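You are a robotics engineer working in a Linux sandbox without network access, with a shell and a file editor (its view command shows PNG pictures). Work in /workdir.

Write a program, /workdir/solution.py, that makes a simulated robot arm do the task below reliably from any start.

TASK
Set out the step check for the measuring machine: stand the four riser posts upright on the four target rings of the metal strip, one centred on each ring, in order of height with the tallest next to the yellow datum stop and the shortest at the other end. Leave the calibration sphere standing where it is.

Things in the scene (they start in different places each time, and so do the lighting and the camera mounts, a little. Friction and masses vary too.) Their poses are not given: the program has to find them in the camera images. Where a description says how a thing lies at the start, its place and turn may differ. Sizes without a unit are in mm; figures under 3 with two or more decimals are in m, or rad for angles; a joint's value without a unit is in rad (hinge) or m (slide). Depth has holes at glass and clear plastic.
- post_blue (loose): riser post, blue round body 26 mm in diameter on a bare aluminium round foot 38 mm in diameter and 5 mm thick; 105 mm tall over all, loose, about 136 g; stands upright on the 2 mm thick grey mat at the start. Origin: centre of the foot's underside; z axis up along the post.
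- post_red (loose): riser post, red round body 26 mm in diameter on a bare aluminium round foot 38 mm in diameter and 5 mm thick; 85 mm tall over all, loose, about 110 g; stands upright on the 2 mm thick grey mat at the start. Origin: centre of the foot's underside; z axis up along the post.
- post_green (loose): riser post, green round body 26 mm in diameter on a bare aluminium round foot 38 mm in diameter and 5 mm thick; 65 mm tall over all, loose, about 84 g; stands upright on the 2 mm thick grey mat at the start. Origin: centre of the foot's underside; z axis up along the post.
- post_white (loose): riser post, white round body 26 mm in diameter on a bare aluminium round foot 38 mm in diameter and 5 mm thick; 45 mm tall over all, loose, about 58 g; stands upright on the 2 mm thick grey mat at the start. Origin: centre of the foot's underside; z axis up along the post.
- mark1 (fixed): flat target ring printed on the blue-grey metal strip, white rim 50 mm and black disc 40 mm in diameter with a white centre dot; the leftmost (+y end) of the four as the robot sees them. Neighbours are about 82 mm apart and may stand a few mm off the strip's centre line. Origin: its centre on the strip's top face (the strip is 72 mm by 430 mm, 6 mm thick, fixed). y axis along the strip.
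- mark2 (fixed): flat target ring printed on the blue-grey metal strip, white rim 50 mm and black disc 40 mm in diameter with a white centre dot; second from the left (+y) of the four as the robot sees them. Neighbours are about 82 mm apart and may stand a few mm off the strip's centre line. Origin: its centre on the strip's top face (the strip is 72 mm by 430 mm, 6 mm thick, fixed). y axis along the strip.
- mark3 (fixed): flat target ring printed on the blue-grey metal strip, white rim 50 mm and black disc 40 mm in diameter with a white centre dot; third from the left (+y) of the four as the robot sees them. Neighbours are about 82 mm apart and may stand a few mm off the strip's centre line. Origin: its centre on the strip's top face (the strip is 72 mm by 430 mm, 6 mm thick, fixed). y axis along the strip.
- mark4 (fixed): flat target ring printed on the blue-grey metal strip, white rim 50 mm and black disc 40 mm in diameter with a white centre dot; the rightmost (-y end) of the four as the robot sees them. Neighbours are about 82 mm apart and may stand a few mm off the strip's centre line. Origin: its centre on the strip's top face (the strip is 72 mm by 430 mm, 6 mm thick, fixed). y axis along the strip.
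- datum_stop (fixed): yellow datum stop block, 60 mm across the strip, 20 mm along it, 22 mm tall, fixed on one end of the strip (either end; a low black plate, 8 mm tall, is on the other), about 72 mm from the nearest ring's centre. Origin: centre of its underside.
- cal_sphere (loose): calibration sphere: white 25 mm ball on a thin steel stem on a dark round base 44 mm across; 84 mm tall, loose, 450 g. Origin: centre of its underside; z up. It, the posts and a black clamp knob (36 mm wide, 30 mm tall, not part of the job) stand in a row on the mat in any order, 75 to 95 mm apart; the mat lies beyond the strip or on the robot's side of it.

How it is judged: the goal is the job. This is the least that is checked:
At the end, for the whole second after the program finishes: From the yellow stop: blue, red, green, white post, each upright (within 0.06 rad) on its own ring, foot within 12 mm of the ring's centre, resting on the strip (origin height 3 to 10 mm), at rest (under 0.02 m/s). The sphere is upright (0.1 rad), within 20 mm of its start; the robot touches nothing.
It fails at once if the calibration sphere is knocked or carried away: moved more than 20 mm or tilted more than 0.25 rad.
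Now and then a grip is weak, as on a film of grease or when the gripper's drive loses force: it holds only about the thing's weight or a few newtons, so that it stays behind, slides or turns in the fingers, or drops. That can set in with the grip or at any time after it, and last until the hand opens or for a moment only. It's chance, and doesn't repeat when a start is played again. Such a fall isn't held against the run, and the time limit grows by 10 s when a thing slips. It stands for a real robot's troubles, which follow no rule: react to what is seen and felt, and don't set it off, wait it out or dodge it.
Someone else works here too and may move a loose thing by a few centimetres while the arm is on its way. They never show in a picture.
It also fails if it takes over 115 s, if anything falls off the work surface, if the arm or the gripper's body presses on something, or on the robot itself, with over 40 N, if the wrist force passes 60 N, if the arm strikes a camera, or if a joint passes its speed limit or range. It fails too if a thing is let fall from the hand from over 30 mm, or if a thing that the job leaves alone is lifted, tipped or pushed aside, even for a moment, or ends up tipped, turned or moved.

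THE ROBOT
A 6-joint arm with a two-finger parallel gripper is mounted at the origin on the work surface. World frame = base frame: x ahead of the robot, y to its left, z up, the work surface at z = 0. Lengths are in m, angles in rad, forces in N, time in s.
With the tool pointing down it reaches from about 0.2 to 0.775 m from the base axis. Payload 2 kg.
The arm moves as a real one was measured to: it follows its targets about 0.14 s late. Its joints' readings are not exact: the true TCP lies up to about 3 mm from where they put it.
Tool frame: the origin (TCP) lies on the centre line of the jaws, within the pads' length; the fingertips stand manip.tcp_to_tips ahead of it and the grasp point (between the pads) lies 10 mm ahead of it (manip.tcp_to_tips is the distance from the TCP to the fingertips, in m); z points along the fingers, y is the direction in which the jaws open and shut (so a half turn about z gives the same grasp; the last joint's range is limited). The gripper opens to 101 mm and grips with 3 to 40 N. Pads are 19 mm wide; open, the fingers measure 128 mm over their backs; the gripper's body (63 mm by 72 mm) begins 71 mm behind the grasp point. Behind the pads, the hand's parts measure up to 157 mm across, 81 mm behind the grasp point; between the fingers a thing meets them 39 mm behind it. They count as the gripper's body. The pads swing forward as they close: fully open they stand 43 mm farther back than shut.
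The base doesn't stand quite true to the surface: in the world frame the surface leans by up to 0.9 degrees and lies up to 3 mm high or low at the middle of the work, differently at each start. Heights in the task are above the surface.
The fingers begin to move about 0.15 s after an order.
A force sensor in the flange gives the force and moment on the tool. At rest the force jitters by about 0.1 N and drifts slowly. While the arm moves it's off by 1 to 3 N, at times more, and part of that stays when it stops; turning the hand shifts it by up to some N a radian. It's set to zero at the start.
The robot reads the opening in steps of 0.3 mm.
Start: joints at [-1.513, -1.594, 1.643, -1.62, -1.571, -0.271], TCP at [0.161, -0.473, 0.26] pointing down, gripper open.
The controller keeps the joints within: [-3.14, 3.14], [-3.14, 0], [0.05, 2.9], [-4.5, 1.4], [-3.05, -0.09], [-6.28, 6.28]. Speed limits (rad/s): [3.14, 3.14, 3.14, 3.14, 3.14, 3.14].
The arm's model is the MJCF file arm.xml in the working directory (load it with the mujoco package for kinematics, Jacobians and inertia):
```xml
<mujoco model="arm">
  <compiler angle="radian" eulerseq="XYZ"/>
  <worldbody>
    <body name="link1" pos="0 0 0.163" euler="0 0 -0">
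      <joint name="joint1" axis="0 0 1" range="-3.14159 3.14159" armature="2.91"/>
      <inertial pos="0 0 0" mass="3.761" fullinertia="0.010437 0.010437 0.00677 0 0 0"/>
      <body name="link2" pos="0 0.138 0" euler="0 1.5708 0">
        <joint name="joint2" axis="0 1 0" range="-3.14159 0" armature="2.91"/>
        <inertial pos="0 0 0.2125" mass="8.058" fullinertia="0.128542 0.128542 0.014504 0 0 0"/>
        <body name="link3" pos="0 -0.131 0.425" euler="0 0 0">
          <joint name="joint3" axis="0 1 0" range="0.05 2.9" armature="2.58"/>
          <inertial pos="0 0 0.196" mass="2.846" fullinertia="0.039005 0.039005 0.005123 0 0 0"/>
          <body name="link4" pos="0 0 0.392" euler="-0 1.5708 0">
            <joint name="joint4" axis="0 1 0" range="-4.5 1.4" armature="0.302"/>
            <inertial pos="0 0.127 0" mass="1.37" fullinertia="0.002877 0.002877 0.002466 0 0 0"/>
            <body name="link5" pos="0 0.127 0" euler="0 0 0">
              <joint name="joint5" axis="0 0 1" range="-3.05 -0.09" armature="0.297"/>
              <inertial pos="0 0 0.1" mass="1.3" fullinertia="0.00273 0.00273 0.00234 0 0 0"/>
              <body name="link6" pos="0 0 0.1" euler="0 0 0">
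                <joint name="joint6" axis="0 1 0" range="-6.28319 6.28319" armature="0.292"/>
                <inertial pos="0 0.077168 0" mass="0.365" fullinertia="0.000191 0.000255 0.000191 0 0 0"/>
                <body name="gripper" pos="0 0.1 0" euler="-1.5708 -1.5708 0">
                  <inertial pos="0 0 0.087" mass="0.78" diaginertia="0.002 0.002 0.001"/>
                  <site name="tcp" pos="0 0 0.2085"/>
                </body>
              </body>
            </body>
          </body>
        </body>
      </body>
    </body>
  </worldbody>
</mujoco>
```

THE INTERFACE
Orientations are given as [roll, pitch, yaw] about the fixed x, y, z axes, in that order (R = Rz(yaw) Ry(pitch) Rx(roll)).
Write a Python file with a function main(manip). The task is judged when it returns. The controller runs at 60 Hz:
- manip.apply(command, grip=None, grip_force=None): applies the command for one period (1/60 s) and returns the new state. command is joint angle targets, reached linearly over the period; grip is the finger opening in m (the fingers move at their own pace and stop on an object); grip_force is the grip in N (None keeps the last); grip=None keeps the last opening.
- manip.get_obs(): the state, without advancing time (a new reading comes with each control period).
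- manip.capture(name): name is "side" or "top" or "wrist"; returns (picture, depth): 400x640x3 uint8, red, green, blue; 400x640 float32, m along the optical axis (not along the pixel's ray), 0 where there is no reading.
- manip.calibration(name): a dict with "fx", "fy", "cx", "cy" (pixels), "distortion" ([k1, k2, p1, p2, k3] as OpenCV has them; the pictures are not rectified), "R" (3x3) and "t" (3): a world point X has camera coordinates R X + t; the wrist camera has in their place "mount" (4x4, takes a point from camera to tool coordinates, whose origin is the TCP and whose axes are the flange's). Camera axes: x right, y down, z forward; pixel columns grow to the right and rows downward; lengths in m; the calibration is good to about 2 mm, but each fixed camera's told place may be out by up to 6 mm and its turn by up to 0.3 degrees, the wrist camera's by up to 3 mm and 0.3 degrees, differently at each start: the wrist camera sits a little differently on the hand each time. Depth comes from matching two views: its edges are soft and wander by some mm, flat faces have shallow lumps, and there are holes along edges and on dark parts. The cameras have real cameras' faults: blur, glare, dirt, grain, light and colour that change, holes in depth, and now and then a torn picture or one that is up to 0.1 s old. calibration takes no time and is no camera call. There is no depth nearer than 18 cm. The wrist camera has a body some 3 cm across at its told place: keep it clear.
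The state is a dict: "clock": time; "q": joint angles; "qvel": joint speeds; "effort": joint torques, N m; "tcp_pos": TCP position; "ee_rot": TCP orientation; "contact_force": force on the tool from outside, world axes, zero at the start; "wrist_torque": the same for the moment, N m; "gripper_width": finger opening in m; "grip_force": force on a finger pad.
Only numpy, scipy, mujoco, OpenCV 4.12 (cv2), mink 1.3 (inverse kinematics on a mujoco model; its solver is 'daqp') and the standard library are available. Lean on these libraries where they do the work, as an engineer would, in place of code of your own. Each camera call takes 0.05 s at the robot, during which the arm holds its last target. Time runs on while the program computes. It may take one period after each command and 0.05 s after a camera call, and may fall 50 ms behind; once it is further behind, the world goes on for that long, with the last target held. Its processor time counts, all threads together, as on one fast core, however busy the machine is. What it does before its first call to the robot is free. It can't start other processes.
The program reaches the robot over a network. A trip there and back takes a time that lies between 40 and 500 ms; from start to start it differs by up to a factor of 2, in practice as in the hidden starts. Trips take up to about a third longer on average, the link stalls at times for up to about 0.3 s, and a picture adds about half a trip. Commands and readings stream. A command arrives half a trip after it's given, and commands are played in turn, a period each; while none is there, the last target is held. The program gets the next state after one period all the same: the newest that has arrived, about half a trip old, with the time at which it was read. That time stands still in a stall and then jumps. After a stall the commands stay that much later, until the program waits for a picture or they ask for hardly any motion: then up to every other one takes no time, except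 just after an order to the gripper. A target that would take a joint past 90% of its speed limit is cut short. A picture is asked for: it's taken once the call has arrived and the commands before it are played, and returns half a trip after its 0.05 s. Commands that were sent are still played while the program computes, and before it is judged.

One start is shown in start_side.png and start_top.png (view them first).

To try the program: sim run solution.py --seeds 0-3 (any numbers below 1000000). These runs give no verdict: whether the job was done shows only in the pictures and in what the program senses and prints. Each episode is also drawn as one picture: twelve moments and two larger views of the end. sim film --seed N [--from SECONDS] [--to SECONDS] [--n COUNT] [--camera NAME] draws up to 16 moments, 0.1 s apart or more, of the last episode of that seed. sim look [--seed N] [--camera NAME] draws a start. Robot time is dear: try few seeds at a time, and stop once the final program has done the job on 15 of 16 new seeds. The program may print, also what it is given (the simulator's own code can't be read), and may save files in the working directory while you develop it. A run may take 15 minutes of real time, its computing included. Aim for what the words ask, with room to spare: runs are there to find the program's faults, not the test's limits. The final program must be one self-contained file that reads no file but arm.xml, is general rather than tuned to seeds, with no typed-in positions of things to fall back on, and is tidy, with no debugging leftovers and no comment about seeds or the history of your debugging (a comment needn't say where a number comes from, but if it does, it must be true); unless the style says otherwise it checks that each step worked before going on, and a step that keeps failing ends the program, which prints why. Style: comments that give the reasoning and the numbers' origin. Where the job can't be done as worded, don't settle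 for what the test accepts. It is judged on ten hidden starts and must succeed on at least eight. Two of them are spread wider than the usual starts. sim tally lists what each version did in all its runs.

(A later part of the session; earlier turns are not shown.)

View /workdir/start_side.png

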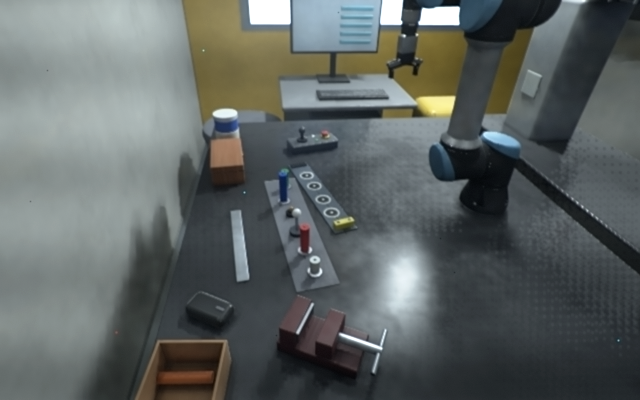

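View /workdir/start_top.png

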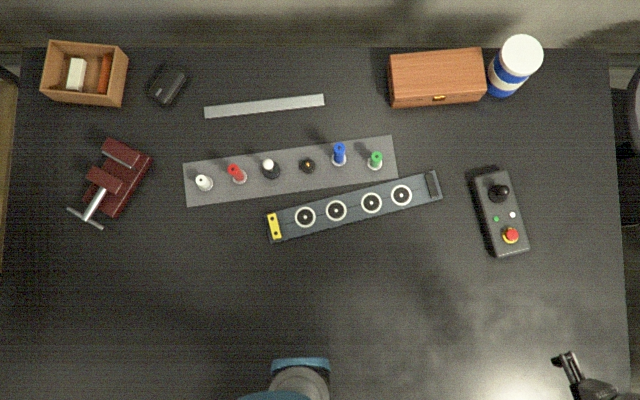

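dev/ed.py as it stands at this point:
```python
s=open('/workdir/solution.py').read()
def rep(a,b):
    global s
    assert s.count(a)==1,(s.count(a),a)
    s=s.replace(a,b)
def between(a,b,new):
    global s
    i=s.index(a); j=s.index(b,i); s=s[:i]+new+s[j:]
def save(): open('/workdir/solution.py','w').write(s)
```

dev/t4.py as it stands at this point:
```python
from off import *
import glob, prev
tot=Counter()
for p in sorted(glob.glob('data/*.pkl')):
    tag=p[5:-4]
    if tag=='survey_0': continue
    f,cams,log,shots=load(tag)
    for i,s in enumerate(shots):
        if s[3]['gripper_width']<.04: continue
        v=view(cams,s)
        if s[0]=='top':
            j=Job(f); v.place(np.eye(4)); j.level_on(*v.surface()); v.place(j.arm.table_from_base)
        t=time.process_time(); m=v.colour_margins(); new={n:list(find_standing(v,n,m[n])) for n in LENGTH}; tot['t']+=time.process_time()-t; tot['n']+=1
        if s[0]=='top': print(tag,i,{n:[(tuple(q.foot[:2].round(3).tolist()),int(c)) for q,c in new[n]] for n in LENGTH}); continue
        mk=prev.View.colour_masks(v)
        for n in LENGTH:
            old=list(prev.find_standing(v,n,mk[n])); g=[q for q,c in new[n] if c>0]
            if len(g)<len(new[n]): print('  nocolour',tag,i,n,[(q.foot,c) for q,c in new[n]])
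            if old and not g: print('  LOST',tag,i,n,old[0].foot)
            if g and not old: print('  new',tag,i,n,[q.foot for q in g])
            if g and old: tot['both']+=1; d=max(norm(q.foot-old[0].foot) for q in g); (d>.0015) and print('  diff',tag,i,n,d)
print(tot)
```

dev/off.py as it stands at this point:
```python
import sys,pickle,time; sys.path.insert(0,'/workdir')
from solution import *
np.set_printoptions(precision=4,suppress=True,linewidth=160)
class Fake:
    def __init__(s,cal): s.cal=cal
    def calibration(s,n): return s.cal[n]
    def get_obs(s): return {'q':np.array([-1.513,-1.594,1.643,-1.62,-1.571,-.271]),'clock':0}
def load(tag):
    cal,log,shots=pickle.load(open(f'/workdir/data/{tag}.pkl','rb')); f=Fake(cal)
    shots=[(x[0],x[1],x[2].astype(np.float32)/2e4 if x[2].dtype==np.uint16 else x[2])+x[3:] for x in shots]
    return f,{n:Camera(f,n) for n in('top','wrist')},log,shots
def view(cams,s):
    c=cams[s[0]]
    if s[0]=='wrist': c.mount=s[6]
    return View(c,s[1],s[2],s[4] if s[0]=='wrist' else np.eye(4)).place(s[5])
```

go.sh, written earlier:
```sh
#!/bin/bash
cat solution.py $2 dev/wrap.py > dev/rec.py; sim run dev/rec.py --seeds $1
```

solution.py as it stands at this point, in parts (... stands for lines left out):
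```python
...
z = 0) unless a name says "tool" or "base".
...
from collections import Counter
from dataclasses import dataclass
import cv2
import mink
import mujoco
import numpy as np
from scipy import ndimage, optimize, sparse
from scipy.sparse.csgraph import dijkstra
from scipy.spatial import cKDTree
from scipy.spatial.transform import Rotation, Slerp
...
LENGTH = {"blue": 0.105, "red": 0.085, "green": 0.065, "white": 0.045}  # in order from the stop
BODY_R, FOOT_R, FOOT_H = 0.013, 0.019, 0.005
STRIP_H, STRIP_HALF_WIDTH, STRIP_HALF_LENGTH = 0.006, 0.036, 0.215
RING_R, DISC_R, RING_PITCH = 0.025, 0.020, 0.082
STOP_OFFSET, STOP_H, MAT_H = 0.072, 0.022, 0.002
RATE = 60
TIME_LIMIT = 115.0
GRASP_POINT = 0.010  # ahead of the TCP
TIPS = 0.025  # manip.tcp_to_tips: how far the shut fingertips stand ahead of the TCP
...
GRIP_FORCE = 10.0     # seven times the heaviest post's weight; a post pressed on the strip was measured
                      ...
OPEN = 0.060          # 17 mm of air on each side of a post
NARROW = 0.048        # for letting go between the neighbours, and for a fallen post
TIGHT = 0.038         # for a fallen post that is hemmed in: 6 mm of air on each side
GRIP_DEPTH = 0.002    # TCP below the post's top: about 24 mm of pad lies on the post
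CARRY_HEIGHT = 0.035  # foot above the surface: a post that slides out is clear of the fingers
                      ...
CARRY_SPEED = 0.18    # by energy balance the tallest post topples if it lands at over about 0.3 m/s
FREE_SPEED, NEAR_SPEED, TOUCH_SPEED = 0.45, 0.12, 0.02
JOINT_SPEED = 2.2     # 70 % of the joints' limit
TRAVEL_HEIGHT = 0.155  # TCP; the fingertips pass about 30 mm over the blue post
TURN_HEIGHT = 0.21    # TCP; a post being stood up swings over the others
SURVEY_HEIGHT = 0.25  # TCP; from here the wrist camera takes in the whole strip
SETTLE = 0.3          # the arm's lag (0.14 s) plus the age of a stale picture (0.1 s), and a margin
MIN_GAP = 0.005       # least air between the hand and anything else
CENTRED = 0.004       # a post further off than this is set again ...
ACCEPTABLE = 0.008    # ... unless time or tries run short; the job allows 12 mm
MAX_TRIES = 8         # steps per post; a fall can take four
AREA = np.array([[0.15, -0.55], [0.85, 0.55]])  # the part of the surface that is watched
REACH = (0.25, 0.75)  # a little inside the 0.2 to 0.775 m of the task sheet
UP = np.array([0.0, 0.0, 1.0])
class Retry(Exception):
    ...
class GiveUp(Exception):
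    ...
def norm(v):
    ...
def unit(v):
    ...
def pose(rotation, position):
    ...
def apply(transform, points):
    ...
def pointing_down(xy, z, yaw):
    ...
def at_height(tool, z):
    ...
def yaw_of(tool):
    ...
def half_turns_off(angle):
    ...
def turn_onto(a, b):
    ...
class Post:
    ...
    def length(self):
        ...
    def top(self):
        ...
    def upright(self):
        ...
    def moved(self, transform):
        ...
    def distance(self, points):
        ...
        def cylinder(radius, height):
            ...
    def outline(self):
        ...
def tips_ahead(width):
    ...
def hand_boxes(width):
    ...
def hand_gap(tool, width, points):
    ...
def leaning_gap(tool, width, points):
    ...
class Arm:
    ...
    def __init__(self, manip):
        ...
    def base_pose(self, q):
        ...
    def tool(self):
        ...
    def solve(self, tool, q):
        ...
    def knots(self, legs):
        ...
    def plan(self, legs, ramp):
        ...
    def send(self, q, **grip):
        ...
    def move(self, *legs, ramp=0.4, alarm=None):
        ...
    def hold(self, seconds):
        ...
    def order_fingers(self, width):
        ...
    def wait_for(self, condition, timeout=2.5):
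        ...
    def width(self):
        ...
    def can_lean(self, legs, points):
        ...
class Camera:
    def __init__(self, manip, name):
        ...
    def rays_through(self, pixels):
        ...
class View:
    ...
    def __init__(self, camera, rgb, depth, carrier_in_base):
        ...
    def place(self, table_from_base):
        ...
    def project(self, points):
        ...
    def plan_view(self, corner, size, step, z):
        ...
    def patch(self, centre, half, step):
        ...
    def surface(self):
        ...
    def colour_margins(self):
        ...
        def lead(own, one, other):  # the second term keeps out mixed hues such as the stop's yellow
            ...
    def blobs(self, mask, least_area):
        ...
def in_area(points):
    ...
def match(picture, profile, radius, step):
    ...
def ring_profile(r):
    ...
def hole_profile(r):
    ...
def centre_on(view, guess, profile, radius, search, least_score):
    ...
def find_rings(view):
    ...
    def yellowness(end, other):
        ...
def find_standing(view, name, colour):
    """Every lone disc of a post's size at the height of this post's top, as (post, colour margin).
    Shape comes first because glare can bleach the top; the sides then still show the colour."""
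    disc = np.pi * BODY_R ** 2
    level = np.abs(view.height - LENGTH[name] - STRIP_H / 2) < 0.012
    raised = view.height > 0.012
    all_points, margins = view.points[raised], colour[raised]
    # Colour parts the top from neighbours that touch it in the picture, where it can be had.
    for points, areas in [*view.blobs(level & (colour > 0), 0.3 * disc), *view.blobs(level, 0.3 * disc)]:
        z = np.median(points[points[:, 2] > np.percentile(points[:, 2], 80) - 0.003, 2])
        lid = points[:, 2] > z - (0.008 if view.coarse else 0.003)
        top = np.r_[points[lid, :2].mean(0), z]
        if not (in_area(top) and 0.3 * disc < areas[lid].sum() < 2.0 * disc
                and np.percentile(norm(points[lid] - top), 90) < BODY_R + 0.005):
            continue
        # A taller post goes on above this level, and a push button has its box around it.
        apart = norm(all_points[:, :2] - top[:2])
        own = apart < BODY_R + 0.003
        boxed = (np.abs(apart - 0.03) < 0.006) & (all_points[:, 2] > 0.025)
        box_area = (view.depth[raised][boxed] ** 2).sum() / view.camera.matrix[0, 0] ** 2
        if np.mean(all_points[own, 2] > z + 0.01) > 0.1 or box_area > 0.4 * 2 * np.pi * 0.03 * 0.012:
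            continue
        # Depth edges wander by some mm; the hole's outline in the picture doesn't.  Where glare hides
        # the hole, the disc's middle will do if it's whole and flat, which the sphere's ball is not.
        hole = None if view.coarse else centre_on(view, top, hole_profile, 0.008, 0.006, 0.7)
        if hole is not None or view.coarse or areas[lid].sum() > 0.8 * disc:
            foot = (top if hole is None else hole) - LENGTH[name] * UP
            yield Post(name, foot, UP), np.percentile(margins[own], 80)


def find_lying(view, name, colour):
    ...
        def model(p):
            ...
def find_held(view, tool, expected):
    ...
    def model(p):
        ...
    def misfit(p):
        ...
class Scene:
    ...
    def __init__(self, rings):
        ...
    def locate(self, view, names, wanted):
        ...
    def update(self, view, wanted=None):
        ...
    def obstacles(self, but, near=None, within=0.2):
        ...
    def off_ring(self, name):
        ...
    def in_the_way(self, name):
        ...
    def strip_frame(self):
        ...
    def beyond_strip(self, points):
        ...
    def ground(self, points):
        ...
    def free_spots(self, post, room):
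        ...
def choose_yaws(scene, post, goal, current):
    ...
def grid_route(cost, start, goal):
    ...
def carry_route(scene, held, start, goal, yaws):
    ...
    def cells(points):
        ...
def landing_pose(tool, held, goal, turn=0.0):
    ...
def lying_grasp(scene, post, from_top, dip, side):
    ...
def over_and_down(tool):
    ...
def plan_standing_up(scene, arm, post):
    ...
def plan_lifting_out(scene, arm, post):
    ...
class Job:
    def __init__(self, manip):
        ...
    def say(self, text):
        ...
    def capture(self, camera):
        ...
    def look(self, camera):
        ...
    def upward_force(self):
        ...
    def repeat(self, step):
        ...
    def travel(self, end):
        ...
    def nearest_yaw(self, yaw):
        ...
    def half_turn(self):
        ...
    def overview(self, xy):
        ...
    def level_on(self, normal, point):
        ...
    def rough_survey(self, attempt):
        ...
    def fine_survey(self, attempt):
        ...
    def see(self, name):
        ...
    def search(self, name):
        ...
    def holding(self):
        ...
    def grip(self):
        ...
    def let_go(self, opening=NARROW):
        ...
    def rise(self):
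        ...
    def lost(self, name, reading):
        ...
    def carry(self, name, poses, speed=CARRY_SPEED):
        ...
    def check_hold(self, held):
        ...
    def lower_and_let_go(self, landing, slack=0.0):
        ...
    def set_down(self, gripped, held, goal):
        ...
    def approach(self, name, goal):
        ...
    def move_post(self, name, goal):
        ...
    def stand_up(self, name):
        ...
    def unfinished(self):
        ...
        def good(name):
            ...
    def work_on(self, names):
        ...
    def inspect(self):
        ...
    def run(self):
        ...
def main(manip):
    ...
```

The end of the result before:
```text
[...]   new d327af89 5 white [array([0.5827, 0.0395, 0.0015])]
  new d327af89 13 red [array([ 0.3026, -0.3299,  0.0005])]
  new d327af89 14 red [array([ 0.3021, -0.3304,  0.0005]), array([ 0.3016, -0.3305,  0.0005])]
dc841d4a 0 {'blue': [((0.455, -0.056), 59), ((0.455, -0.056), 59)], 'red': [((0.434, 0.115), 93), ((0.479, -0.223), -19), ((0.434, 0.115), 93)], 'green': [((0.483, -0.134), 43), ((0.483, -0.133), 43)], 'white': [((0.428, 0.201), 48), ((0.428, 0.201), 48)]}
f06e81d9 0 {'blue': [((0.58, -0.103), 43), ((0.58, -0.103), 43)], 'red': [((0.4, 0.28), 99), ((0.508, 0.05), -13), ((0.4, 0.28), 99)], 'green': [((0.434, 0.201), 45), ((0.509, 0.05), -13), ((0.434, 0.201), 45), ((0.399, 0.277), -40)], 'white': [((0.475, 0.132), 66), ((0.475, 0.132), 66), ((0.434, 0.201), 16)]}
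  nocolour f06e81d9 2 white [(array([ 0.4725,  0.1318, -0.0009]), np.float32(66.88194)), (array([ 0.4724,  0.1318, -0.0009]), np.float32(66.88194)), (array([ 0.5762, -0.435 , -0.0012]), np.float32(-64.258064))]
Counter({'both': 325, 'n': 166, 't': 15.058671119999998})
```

```bash
cd /workdir; python3 - <<'EOF'
import sys; sys.path.insert(0,'dev')
from ed import *
rep("        if not (in_area(top) and 0.3 * disc < areas[lid].sum() < 2.0 * disc\n","        if not (in_area(top) and abs(z - LENGTH[name] - MAT_H) < 0.009 and 0.3 * disc < areas[lid].sum() < 2.0 * disc\n")
save()
EOF
python3 dev/t4.py | cut -c1-330; python3 - <<'EOF'
import sys; sys.path.insert(0,'dev')
from off import *
f,cams,log,shots=load('bdf78b5b'); v=view(cams,shots[28]); m=v.colour_margins()
im=shots[28][1][...,::-1].copy()
for q,c in find_standing(v,'white',m['white']):
    print(q.foot,c); cv2.circle(im,tuple(v.project(q.top[None])[0][0].astype(int)),25,(0,0,255),1)
cv2.imwrite('m.png',im)
EOF
```

View /workdir/m.png

```text
76749e34 0 {'blue': [((0.472, -0.163), 44), ((0.472, -0.163), 44)], 'red': [((0.484, 0.167), 108), ((0.484, 0.167), 108), ((0.475, -0.078), -14)], 'green': [((0.481, 0.086), 53), ((0.481, 0.086), 53), ((0.478, -0.081), -19)], 'white': [((0.471, 0.004), 64), ((0.471, 0.004), 64)]}
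7ba23a6c 0 {'blue': [((0.638, 0.005), 55), ((0.638, 0.005), 55)], 'red': [((0.633, -0.079), 88), ((0.633, -0.079), 88)], 'green': [((0.638, -0.167), 36), ((0.633, 0.088), -18), ((0.638, -0.167), 36)], 'white': [((0.627, 0.172), 49), ((0.627, 0.172), 49)]}
  nocolour 7ba23a6c 14 white [(array([ 0.5742, -0.4076, -0.0054]), np.float32(-24.61789))]
af441d65 0 {'blue': [((0.521, -0.046), 43), ((0.521, -0.046), 43)], 'red': [((0.528, -0.213), 113), ((0.528, -0.213), 113), ((0.509, 0.117), -14)], 'green': [((0.505, 0.038), 39), ((0.529, -0.213), -79), ((0.505, 0.038), 39)], 'white': [((0.518, -0.131), 56), ((0.518, -0.131), 56)]}
  nocolour af441d65 2 green [(array([ 0.8059, -0.2052,  0.006 ]), np.float32(-79.32669))]
bdf78b5b 0 {'blue': [((0.524, -0.215), 44), ((0.524, -0.215), 44)], 'red': [((0.551, 0.114), 100), ((0.551, 0.114), 100), ((0.519, -0.124), -14)], 'green': [((0.552, 0.032), 35), ((0.552, 0.032), 35)], 'white': [((0.544, -0.053), 54), ((0.544, -0.053), 54)]}
  diff bdf78b5b 28 white 0.4949640731184428
d327af89 0 {'blue': [((0.515, -0.287), 3), ((0.515, -0.287), 3)], 'red': [((0.527, -0.123), 41), ((0.527, -0.123), 41), ((0.515, -0.199), -15)], 'green': [((0.565, 0.131), 4), ((0.565, 0.13), 4), ((0.516, -0.2), -27)], 'white': [((0.577, 0.043), 61), ((0.577, 0.043), 61)]}
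d327af89 1 {'blue': [((0.515, -0.287), 22), ((0.515, -0.287), 22)], 'red': [((0.529, -0.124), 66), ((0.529, -0.124), 66), ((0.512, -0.197), -13)], 'green': [((0.566, 0.132), 24), ((0.566, 0.132), 24)], 'white': [((0.571, 0.043), 63), ((0.571, 0.043), 63)]}
  new d327af89 5 white [array([0.5827, 0.0395, 0.0015])]
  new d327af89 13 red [array([ 0.3026, -0.3299,  0.0005])]
  new d327af89 14 red [array([ 0.3021, -0.3304,  0.0005]), array([ 0.3016, -0.3305,  0.0005])]
dc841d4a 0 {'blue': [((0.455, -0.056), 59), ((0.455, -0.056), 59)], 'red': [((0.434, 0.115), 93), ((0.479, -0.223), -19), ((0.434, 0.115), 93)], 'green': [((0.483, -0.134), 43), ((0.483, -0.133), 43)], 'white': [((0.428, 0.201), 48), ((0.428, 0.201), 48)]}
f06e81d9 0 {'blue': [((0.58, -0.103), 43), ((0.58, -0.103), 43)], 'red': [((0.4, 0.28), 99), ((0.508, 0.05), -13), ((0.4, 0.28), 99)], 'green': [((0.434, 0.201), 45), ((0.434, 0.201), 45)], 'white': [((0.475, 0.132), 66), ((0.475, 0.132), 66)]}
  nocolour f06e81d9 2 white [(array([ 0.4725,  0.1318, -0.0009]), np.float32(66.88194)), (array([ 0.4724,  0.1318, -0.0009]), np.float32(66.88194)), (array([ 0.5762, -0.435 , -0.0012]), np.float32(-64.258064))]
Counter({'both': 325, 'n': 166, 't': 16.558170624000002})
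[ 0.5947 -0.4011 -0.0059] 29.789474
[0.4424 0.0697 0.0051] 52.432373
[0.4423 0.0692 0.0051] 52.422028
```

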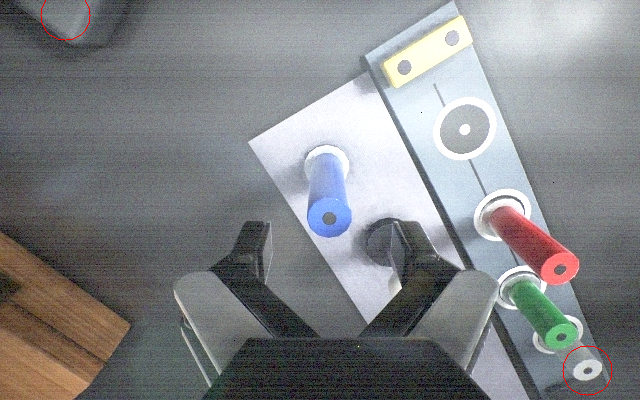

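```bash
cd /workdir; python3 - <<'EOF'
import sys; sys.path.insert(0,'dev')
from ed import *
rep("""        if hole is not None or view.coarse or areas[lid].sum() > 0.8 * disc:
""","""        whole = areas[lid].sum() > 0.8 * disc and view.project(top + 0.025 * np.r_[np.eye(3), -np.eye(3)])[2].all()
        if hole is not None or view.coarse or whole:
""")
save()
EOF
python3 dev/t4.py | grep -v "{'blue" | cut -c1-200
cat > dev/h.py <<'EOF'

class TestJob(Job):
    """top camera refused; white first goes on green's ring, and green's pick on white's"""
    done=set()
    def rough_survey(self,a): return Job.rough_survey(self,max(a,3))
    def move_post(self,name,goal):
        if name=='white' and name not in self.done:
            self.done.add(name); Job.move_post(self,'green',self.scene.rings['white']); goal=self.scene.rings['green']
        Job.move_post(self,name,goal)
EOF
dev/go.sh 13 dev/h.py | grep -v "next\|held"; cat solution.py | sed -n 1,330p
```

```bash
cd /workdir; sed -n 330,760p solution.py
```

```bash
cd /workdir; sed -n '760,$p' solution.py
```

```text
  LOST 76749e34 2 red [0.4846 0.1499 0.0026]
  nocolour af441d65 2 green [(array([ 0.8059, -0.2052,  0.006 ]), np.float32(-79.32669))]
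  LOST bdf78b5b 20 white [0.4441 0.0705 0.005 ]
  diff bdf78b5b 28 white 0.4949640731184428
  new d327af89 13 red [array([ 0.3026, -0.3299,  0.0005])]
  new d327af89 14 red [array([ 0.3021, -0.3304,  0.0005]), array([ 0.3016, -0.3305,  0.0005])]
Counter({'both': 323, 'n': 166, 't': 17.023743544})
seed 13: ran (94.52 s, 0.38 s of it while the program computed)
  peaks (forces smoothed over 0.04 s; joint_speed as a share of its limit): {'wrist_N': 8.83, 'joint_speed': 0.69}
  printed:
      2.6 s  again: no row of four rings in the picture
      3.5 s  again: no row of four rings in the picture
      4.3 s  again: no row of four rings in the picture
      5.2 s  again: no row of four rings in the picture
      9.9 s  calibrated [-0.9 -1.3  0. ] [[-0.1, -0.3, 0.0], [-0.1, 0.0, 0.0], [0.1, 0.0, 0.0], [0.1, 0.0, 0.0]] [-2.51239977e-03  2.88096807e-03  5.85397924e-06] [2.60193908e-03 2.26350539e-03 5.20417043e-18] twist 0.0015 [[0.6458, 0.2575, 0.006], [0.6589, 0.1803, 0.006], [0.6768, 0.0998, 0.006], [0.7094, 0.0254, 0.006]]
     11.3 s  saw green [0.5    0.1636 0.0025] moved [0.4 3.4 0.2]
     12.4 s  saw green [0.5    0.1636 0.0024] moved [-0.   0.  -0.2]
     14.7 s  level 0.035 n 16 yaws [-165. -165.]
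     21.3 s  saw white [ 0.5053 -0.088   0.0028] moved [-6.6  1.2  1.1]
     22.6 s  saw white [ 0.5053 -0.0875  0.0023] moved [ 0.   0.5 -0.5]
     25.2 s  level 0.035 n 15 yaws [135. 135.]
     31.1 s  white set, 81.3 mm off its ring's centre
     32.7 s  saw red [ 0.5019 -0.1775  0.0027] moved [-8.8  1.9  1.5]
     33.7 s  saw red [ 0.502  -0.1773  0.0026] moved [ 0.1  0.2 -0.1]
     36.1 s  level 0.035 n 25 yaws [135. 135.]
     42.7 s  red set, 0.5 mm off its ring's centre
     44.6 s  saw blue [ 0.5076 -0.2581  0.0026] moved [-11.4   0.2   0.8]
     45.6 s  saw blue [ 0.5074 -0.2576  0.0027] moved [-0.2  0.5  0.1]
     48.0 s  level 0.035 n 37 yaws [135. 135.]
     55.4 s  blue set, 0.2 mm off its ring's centre
     55.4 s  green: [0.712 0.027 0.155] is out of reach
     59.1 s  saw red [0.6594 0.1809 0.0058] moved [ 4.2  2.7 -0.3]
     60.1 s  saw red [0.6593 0.1805 0.0057] moved [-0.1 -0.4 -0.1]
     60.1 s  red set, 0.4 mm off its ring's centre
     61.4 s  saw green [0.7097 0.0256 0.0061] moved [-0.3  0.2 -0. ]
     62.5 s  saw green [0.7097 0.0254 0.006 ] moved [-0.1 -0.2 -0.1]
     64.9 s  level 0.035 n 9 yaws [135. 135.]
     70.3 s  green moved out of the way
     71.5 s  saw white [0.6777 0.1002 0.006 ] moved [ 4.8 -1.5 -0.5]
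     72.7 s  saw white [0.6774 0.1    0.0059] moved [-0.3 -0.1 -0. ]
     75.1 s  level 0.035 n 7 yaws [120. 120.]
     80.0 s  white set, 0.5 mm off its ring's centre
     80.0 s  green: [ 0.603 -0.063  0.155] is out of reach
     83.5 s  saw green [ 6.004e-01 -6.000e-02  5.000e-04] moved [ 0.1  0.2 -0.1]
     84.6 s  saw green [ 6.006e-01 -5.990e-02  4.000e-04] moved [ 0.1  0.1 -0.1]
     87.0 s  level 0.035 n 13 yaws [150. 150.]
     91.8 s  green set, 0.0 mm off its ring's centre
     93.0 s  done; off centre: blue 3.8 mm, red 0.9 mm, green 1.5 mm, white 4.4 mm
    saved afc204dd
seed 13 drawn, picture: /workdir/pics/film_16_13.png
1 run
"""Stand four riser posts on the rings of the step-check strip, tallest at the yellow stop.

1. The top camera gives the rough layout: surface, rings, stop, posts and whatever else stands about.
2. Two wrist pictures half a turn apart correct the wrist camera's mount and fix rings and surface.
3. Each post is looked at again just before it is gripped from above, carried round the other things
   instead of over them, set down until the strip is felt, and looked at once more.
4. A post that slipped is gripped anew, and one that fell over is stood up first.

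Lengths are in m.  Positions are in the table frame (the base frame, levelled so that the surface is
z = 0) unless a name says "tool" or "base".
"""
from collections import Counter
from dataclasses import dataclass

import cv2
import mink
import mujoco
import numpy as np
from scipy import ndimage, optimize, sparse
from scipy.sparse.csgraph import dijkstra
from scipy.spatial import cKDTree
from scipy.spatial.transform import Rotation, Slerp

# ---- From the task sheet ----
LENGTH = {"blue": 0.105, "red": 0.085, "green": 0.065, "white": 0.045}  # in order from the stop
BODY_R, FOOT_R, FOOT_H = 0.013, 0.019, 0.005
STRIP_H, STRIP_HALF_WIDTH, STRIP_HALF_LENGTH = 0.006, 0.036, 0.215
RING_R, DISC_R, RING_PITCH = 0.025, 0.020, 0.082
STOP_OFFSET, STOP_H, MAT_H = 0.072, 0.022, 0.002
RATE = 60
TIME_LIMIT = 115.0
GRASP_POINT = 0.010  # ahead of the TCP
TIPS = 0.025  # manip.tcp_to_tips: how far the shut fingertips stand ahead of the TCP

# ---- Choices ----
GRIP_FORCE = 10.0     # seven times the heaviest post's weight; a post pressed on the strip was measured
                      # to slide in the pads at under three times the grip, well below the wrist's 60 N
OPEN = 0.060          # 17 mm of air on each side of a post
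NARROW = 0.048        # for letting go between the neighbours, and for a fallen post
TIGHT = 0.038         # for a fallen post that is hemmed in: 6 mm of air on each side
GRIP_DEPTH = 0.002    # TCP below the post's top: about 24 mm of pad lies on the post
CARRY_HEIGHT = 0.035  # foot above the surface: a post that slides out is clear of the fingers
                      # before it lands, even on the strip, so it isn't dragged over
CARRY_SPEED = 0.18    # by energy balance the tallest post topples if it lands at over about 0.3 m/s
FREE_SPEED, NEAR_SPEED, TOUCH_SPEED = 0.45, 0.12, 0.02
JOINT_SPEED = 2.2     # 70 % of the joints' limit
TRAVEL_HEIGHT = 0.155  # TCP; the fingertips pass about 30 mm over the blue post
TURN_HEIGHT = 0.21    # TCP; a post being stood up swings over the others
SURVEY_HEIGHT = 0.25  # TCP; from here the wrist camera takes in the whole strip
SETTLE = 0.3          # the arm's lag (0.14 s) plus the age of a stale picture (0.1 s), and a margin
MIN_GAP = 0.005       # least air between the hand and anything else
CENTRED = 0.004       # a post further off than this is set again ...
ACCEPTABLE = 0.008    # ... unless time or tries run short; the job allows 12 mm
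MAX_TRIES = 8         # steps per post; a fall can take four
AREA = np.array([[0.15, -0.55], [0.85, 0.55]])  # the part of the surface that is watched
REACH = (0.25, 0.75)  # a little inside the 0.2 to 0.775 m of the task sheet
UP = np.array([0.0, 0.0, 1.0])


class Retry(Exception):
    """A step didn't work; the post is looked for again and the step repeated."""


class GiveUp(Exception):
    """The job can't be finished."""


def norm(v):
    return np.linalg.norm(v, axis=-1)


def unit(v):
    return v / np.linalg.norm(v)


def pose(rotation, position):
    out = np.eye(4)
    out[:3, :3], out[:3, 3] = rotation, position
    return out


def apply(transform, points):
    return points @ transform[:3, :3].T + transform[:3, 3]


def pointing_down(xy, z, yaw):
    return pose(Rotation.from_euler("xyz", [np.pi, 0, yaw]).as_matrix(), [xy[0], xy[1], z])


def at_height(tool, z):
    return pose(tool[:3, :3], [tool[0, 3], tool[1, 3], z])


def yaw_of(tool):
    return np.arctan2(tool[1, 0], tool[0, 0])


def half_turns_off(angle):
    """The angle less whole half turns, which don't change a grasp."""
    return (angle + np.pi / 2) % np.pi - np.pi / 2


def turn_onto(a, b):
    """The smallest rotation that takes direction a to direction b."""
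    return Rotation.align_vectors([b], [a])[0].as_matrix()


# ============================== Shapes ==============================

@dataclass
class Post:
    name: str
    foot: np.ndarray  # centre of the underside
    axis: np.ndarray  # unit vector from the foot to the top

    @property
    def length(self):
        return LENGTH[self.name]

    @property
    def top(self):
        return self.foot + self.length * self.axis

    @property
    def upright(self):
        return self.axis[2] > 0.9

    def moved(self, transform):
        return Post(self.name, apply(transform, self.foot), transform[:3, :3] @ self.axis)

    def distance(self, points):
        """Signed distance from the surface of body and foot."""
        along = (points - self.foot) @ self.axis
        radial = norm(points - self.foot - along[..., None] * self.axis)

        def cylinder(radius, height):
            a, b = radial - radius, np.abs(along - height / 2) - height / 2
            return np.hypot(np.maximum(a, 0), np.maximum(b, 0)) + np.minimum(np.maximum(a, b), 0)
        return np.minimum(cylinder(BODY_R, self.length), cylinder(FOOT_R, FOOT_H))

    def outline(self):
        """Points on the surface, for clearance checks."""
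        angles = np.arange(12) * np.pi / 6
        circle = np.c_[np.cos(angles), np.sin(angles), 0 * angles] @ turn_onto(UP, self.axis).T
        hoops = [(FOOT_R, FOOT_H)] + [(BODY_R, s) for s in np.arange(self.length, FOOT_H, -0.01)]
        return np.vstack([self.foot + s * self.axis + r * circle for r, s in hoops])


def tips_ahead(width):
    """Fingertips ahead of the TCP.  The pads' swing was read off wrist pictures at these openings."""
    return TIPS - np.interp(width, [0, 0.026, 0.050, 0.070, 0.101], [0, 0.0025, 0.0085, 0.016, 0.043])


def hand_boxes(width):
    """The hand as boxes (low corner, high corner) in the tool frame."""
    tips, half = tips_ahead(width), width / 2
    return np.array([
        # Fingers: 19 mm wide, (128 - 101) / 2 mm thick.
        [[-0.010, -half - 0.014, -0.061], [0.010, half + 0.014, tips]],
        # Knuckles: (157 - 101) / 2 mm outside the pads; their start is estimated from the pictures.
        [[-0.017, -half - 0.029, -0.090], [0.017, half + 0.029, tips - 0.035]],
        # Body: 72 mm at its widest, from 61 mm behind the TCP back to the flange.
        [[-0.038, -0.038, -0.210], [0.038, 0.038, -0.061]],
        # Camera at its told place (84 mm out, 149 mm back), with room for a bracket.
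        [[0.0, -0.030, -0.190], [0.105, 0.025, -0.128]]])


def hand_gap(tool, width, points):
    """Least distance from the hand to any of the points."""
    local = apply(np.linalg.inv(tool), points)[:, None]
    boxes = hand_boxes(width)
    return norm(np.maximum(np.maximum(boxes[:, 0] - local, local - boxes[:, 1]), 0)).min(initial=1.0)


def leaning_gap(tool, width, points):
    """The same for a leaning hand, whose body or camera may also come near the strip's level."""
    lowest = tool[2, 3] + (hand_boxes(width)[2:] * tool[2, :3]).min(1).sum(1).min()
    return min(hand_gap(tool, width, points), lowest - STRIP_H)


# ============================== Arm ==============================

class Arm:
    """Kinematics and streamed motion.  Moves are planned whole, as feedback comes too late to steer by."""

    def __init__(self, manip):
        self.manip = manip
        model = mujoco.MjModel.from_xml_path("arm.xml")
        self.config = mink.Configuration(model)
        self.task = mink.FrameTask("tcp", "site", position_cost=1.0, orientation_cost=0.3)
        self.limits = [mink.ConfigurationLimit(model)]
        self.table_from_base = np.eye(4)
        self.state = manip.get_obs()
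        self.q = np.array(self.state["q"])  # the last target sent

    def base_pose(self, q):
        self.config.update(q)
        return self.config.get_transform_frame_to_world("tcp", "site").as_matrix()

    @property
    def tool(self):
        return self.table_from_base @ self.base_pose(self.q)

    def solve(self, tool, q):
        """Joint angles near q that give the pose, or None."""
        self.config.update(q)
        self.task.set_target(mink.SE3.from_matrix(np.linalg.inv(self.table_from_base) @ tool))
        for _ in range(20):
            if norm(self.task.compute_error(self.config)) < 5e-5:
                return self.config.q
            step = mink.solve_ik(self.config, [self.task], 1.0, "daqp", damping=1e-6, limits=self.limits)
            self.config.integrate_inplace(step * min(1.0, 0.5 / max(np.abs(step).max(), 1e-9)), 1.0)
        return None

    def knots(self, legs):
        """Joint angles and their times along straight legs, each given as (pose, speed)."""
        qs, times, start = [self.q], [0.0], self.tool
        for end, speed in legs:
            turn = Rotation.from_matrix([start[:3, :3], end[:3, :3]])
            shift = end[:3, 3] - start[:3, 3]
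            # Knots 20 mm or 0.15 rad apart keep the joint-space chords within about 0.3 mm of the line.
            count = 1 + int(max(norm(shift) / 0.02, (turn[0].inv() * turn[1]).magnitude() / 0.15))
            parts = np.arange(1, count + 1) / count
            for part, rotation in zip(parts, Slerp([0, 1], turn)(parts).as_matrix()):
                q = self.solve(pose(rotation, start[:3, 3] + part * shift), qs[-1])
                if q is None:
                    raise Retry(f"{end[:3, 3].round(3)} is out of reach")
                times.append(times[-1] + max(norm(shift) / count / speed,
                                             np.abs(q - qs[-1]).max() / JOINT_SPEED, 1e-6))
                qs.append(q)
            start = end
        return qs, times

    def plan(self, legs, ramp):
        """Joint targets, one per period."""
        qs, times = self.knots(legs)
        # Smoothing the constant-speed path with a bell gives soft starts, stops and corners.
        bell = np.hanning(int(ramp * RATE) + 2)[1:-1]
        ticks = np.arange(1 - len(bell), times[-1] * RATE + len(bell)) / RATE
        return np.column_stack([np.convolve(np.interp(ticks, times, joint), bell / bell.sum(), "valid")
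                                for joint in np.transpose(qs)])

    def send(self, q, **grip):
        self.q = q
        self.state = self.manip.apply(q, **grip)

    def move(self, *legs, ramp=0.4, alarm=None):
        """Follow the legs.  If alarm() turns true on the way, brake along the path and return the
        reading that set it off."""
        targets = self.plan(legs, ramp)
        for i, q in enumerate(targets):
            self.send(q)
            if alarm and alarm():
                reading = self.state
                for ahead in i + np.cumsum(np.linspace(1, 0, 12)):
                    self.send(np.array([np.interp(ahead, np.arange(len(targets)), j) for j in targets.T]))
                return reading
        return None

    def hold(self, seconds):
        for _ in range(round(seconds * RATE)):
            self.send(self.q)

    def order_fingers(self, width):
        self.send(self.q, grip=width, grip_force=GRIP_FORCE)

    def wait_for(self, condition, timeout=2.5):
        for _ in range(int(timeout * RATE)):
            if condition():
                return True
            self.send(self.q)
        return False

    @property
    def width(self):
        return self.state["gripper_width"]

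    def can_lean(self, legs, points):
        """Whether the legs are within reach with wrist and forearm clear of the surface, the points and the
        hand.  This needs asking only when the hand leans; the links are taken to be 60 mm in radius."""
        try:
            qs, _ = self.knots(legs)
        except Retry:
            return False
        tree = cKDTree(points)
        for q in qs[::-3]:
            tool = self.table_from_base @ self.base_pose(q)
            elbow, *wrist = apply(self.table_from_base, np.array(
                [self.config.data.body(f"link{i}").xpos for i in (3, 4, 5, 6)]))
            forearm = np.linspace(elbow, wrist[0], 12)
            links = np.vstack([forearm, wrist])
            if links[:, 2].min() < 0.09 or hand_gap(tool, OPEN, forearm) < 0.075 or tree.query(links)[0].min() < 0.08:
                return False
        return True


# ============================== Seeing ==============================

class Camera:
    def __init__(self, manip, name):
        told = manip.calibration(name)
        self.name = name
        self.matrix = np.array([[told["fx"], 0, told["cx"]], [0, told["fy"], told["cy"]], [0, 0, 1]])
        self.distortion = np.array(told["distortion"], float)
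        # Camera to tool for the wrist camera, camera to base for a fixed one.
        self.mount = np.array(told["mount"]) if "mount" in told else np.linalg.inv(pose(told["R"], told["t"]))
        self.rays = self.rays_through(np.dstack(np.meshgrid(np.arange(640.0), np.arange(400.0))))
        self.rays = self.rays.astype(np.float32)

    def rays_through(self, pixels):
        flat = cv2.undistortPoints(pixels.reshape(-1, 1, 2), self.matrix, self.distortion)[:, 0]
        return np.c_[flat, np.ones(len(flat))].reshape(*pixels.shape[:-1], 3)


class View:
    """One picture with its depth, as points in the table frame."""

    def __init__(self, camera, rgb, depth, carrier_in_base):
        self.camera, self.carrier = camera, carrier_in_base
        self.rgb = cv2.GaussianBlur(rgb, (0, 0), 0.7).astype(np.float32)
        self.depth = cv2.medianBlur(depth, 3)  # fills single-pixel holes
        self.valid = self.depth > 0
        self.coarse = camera.name != "wrist"   # about 2.4 mm a pixel and 2.3 mm of depth noise
        self.pose = self.points = self.height = None

    def place(self, table_from_base):
        self.pose = table_from_base @ self.carrier @ self.camera.mount
        self.points = cv2.transform(self.camera.rays * self.depth[..., None], self.pose[:3])
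        self.height = np.where(self.valid, self.points[..., 2], -1.0)
        return self
```

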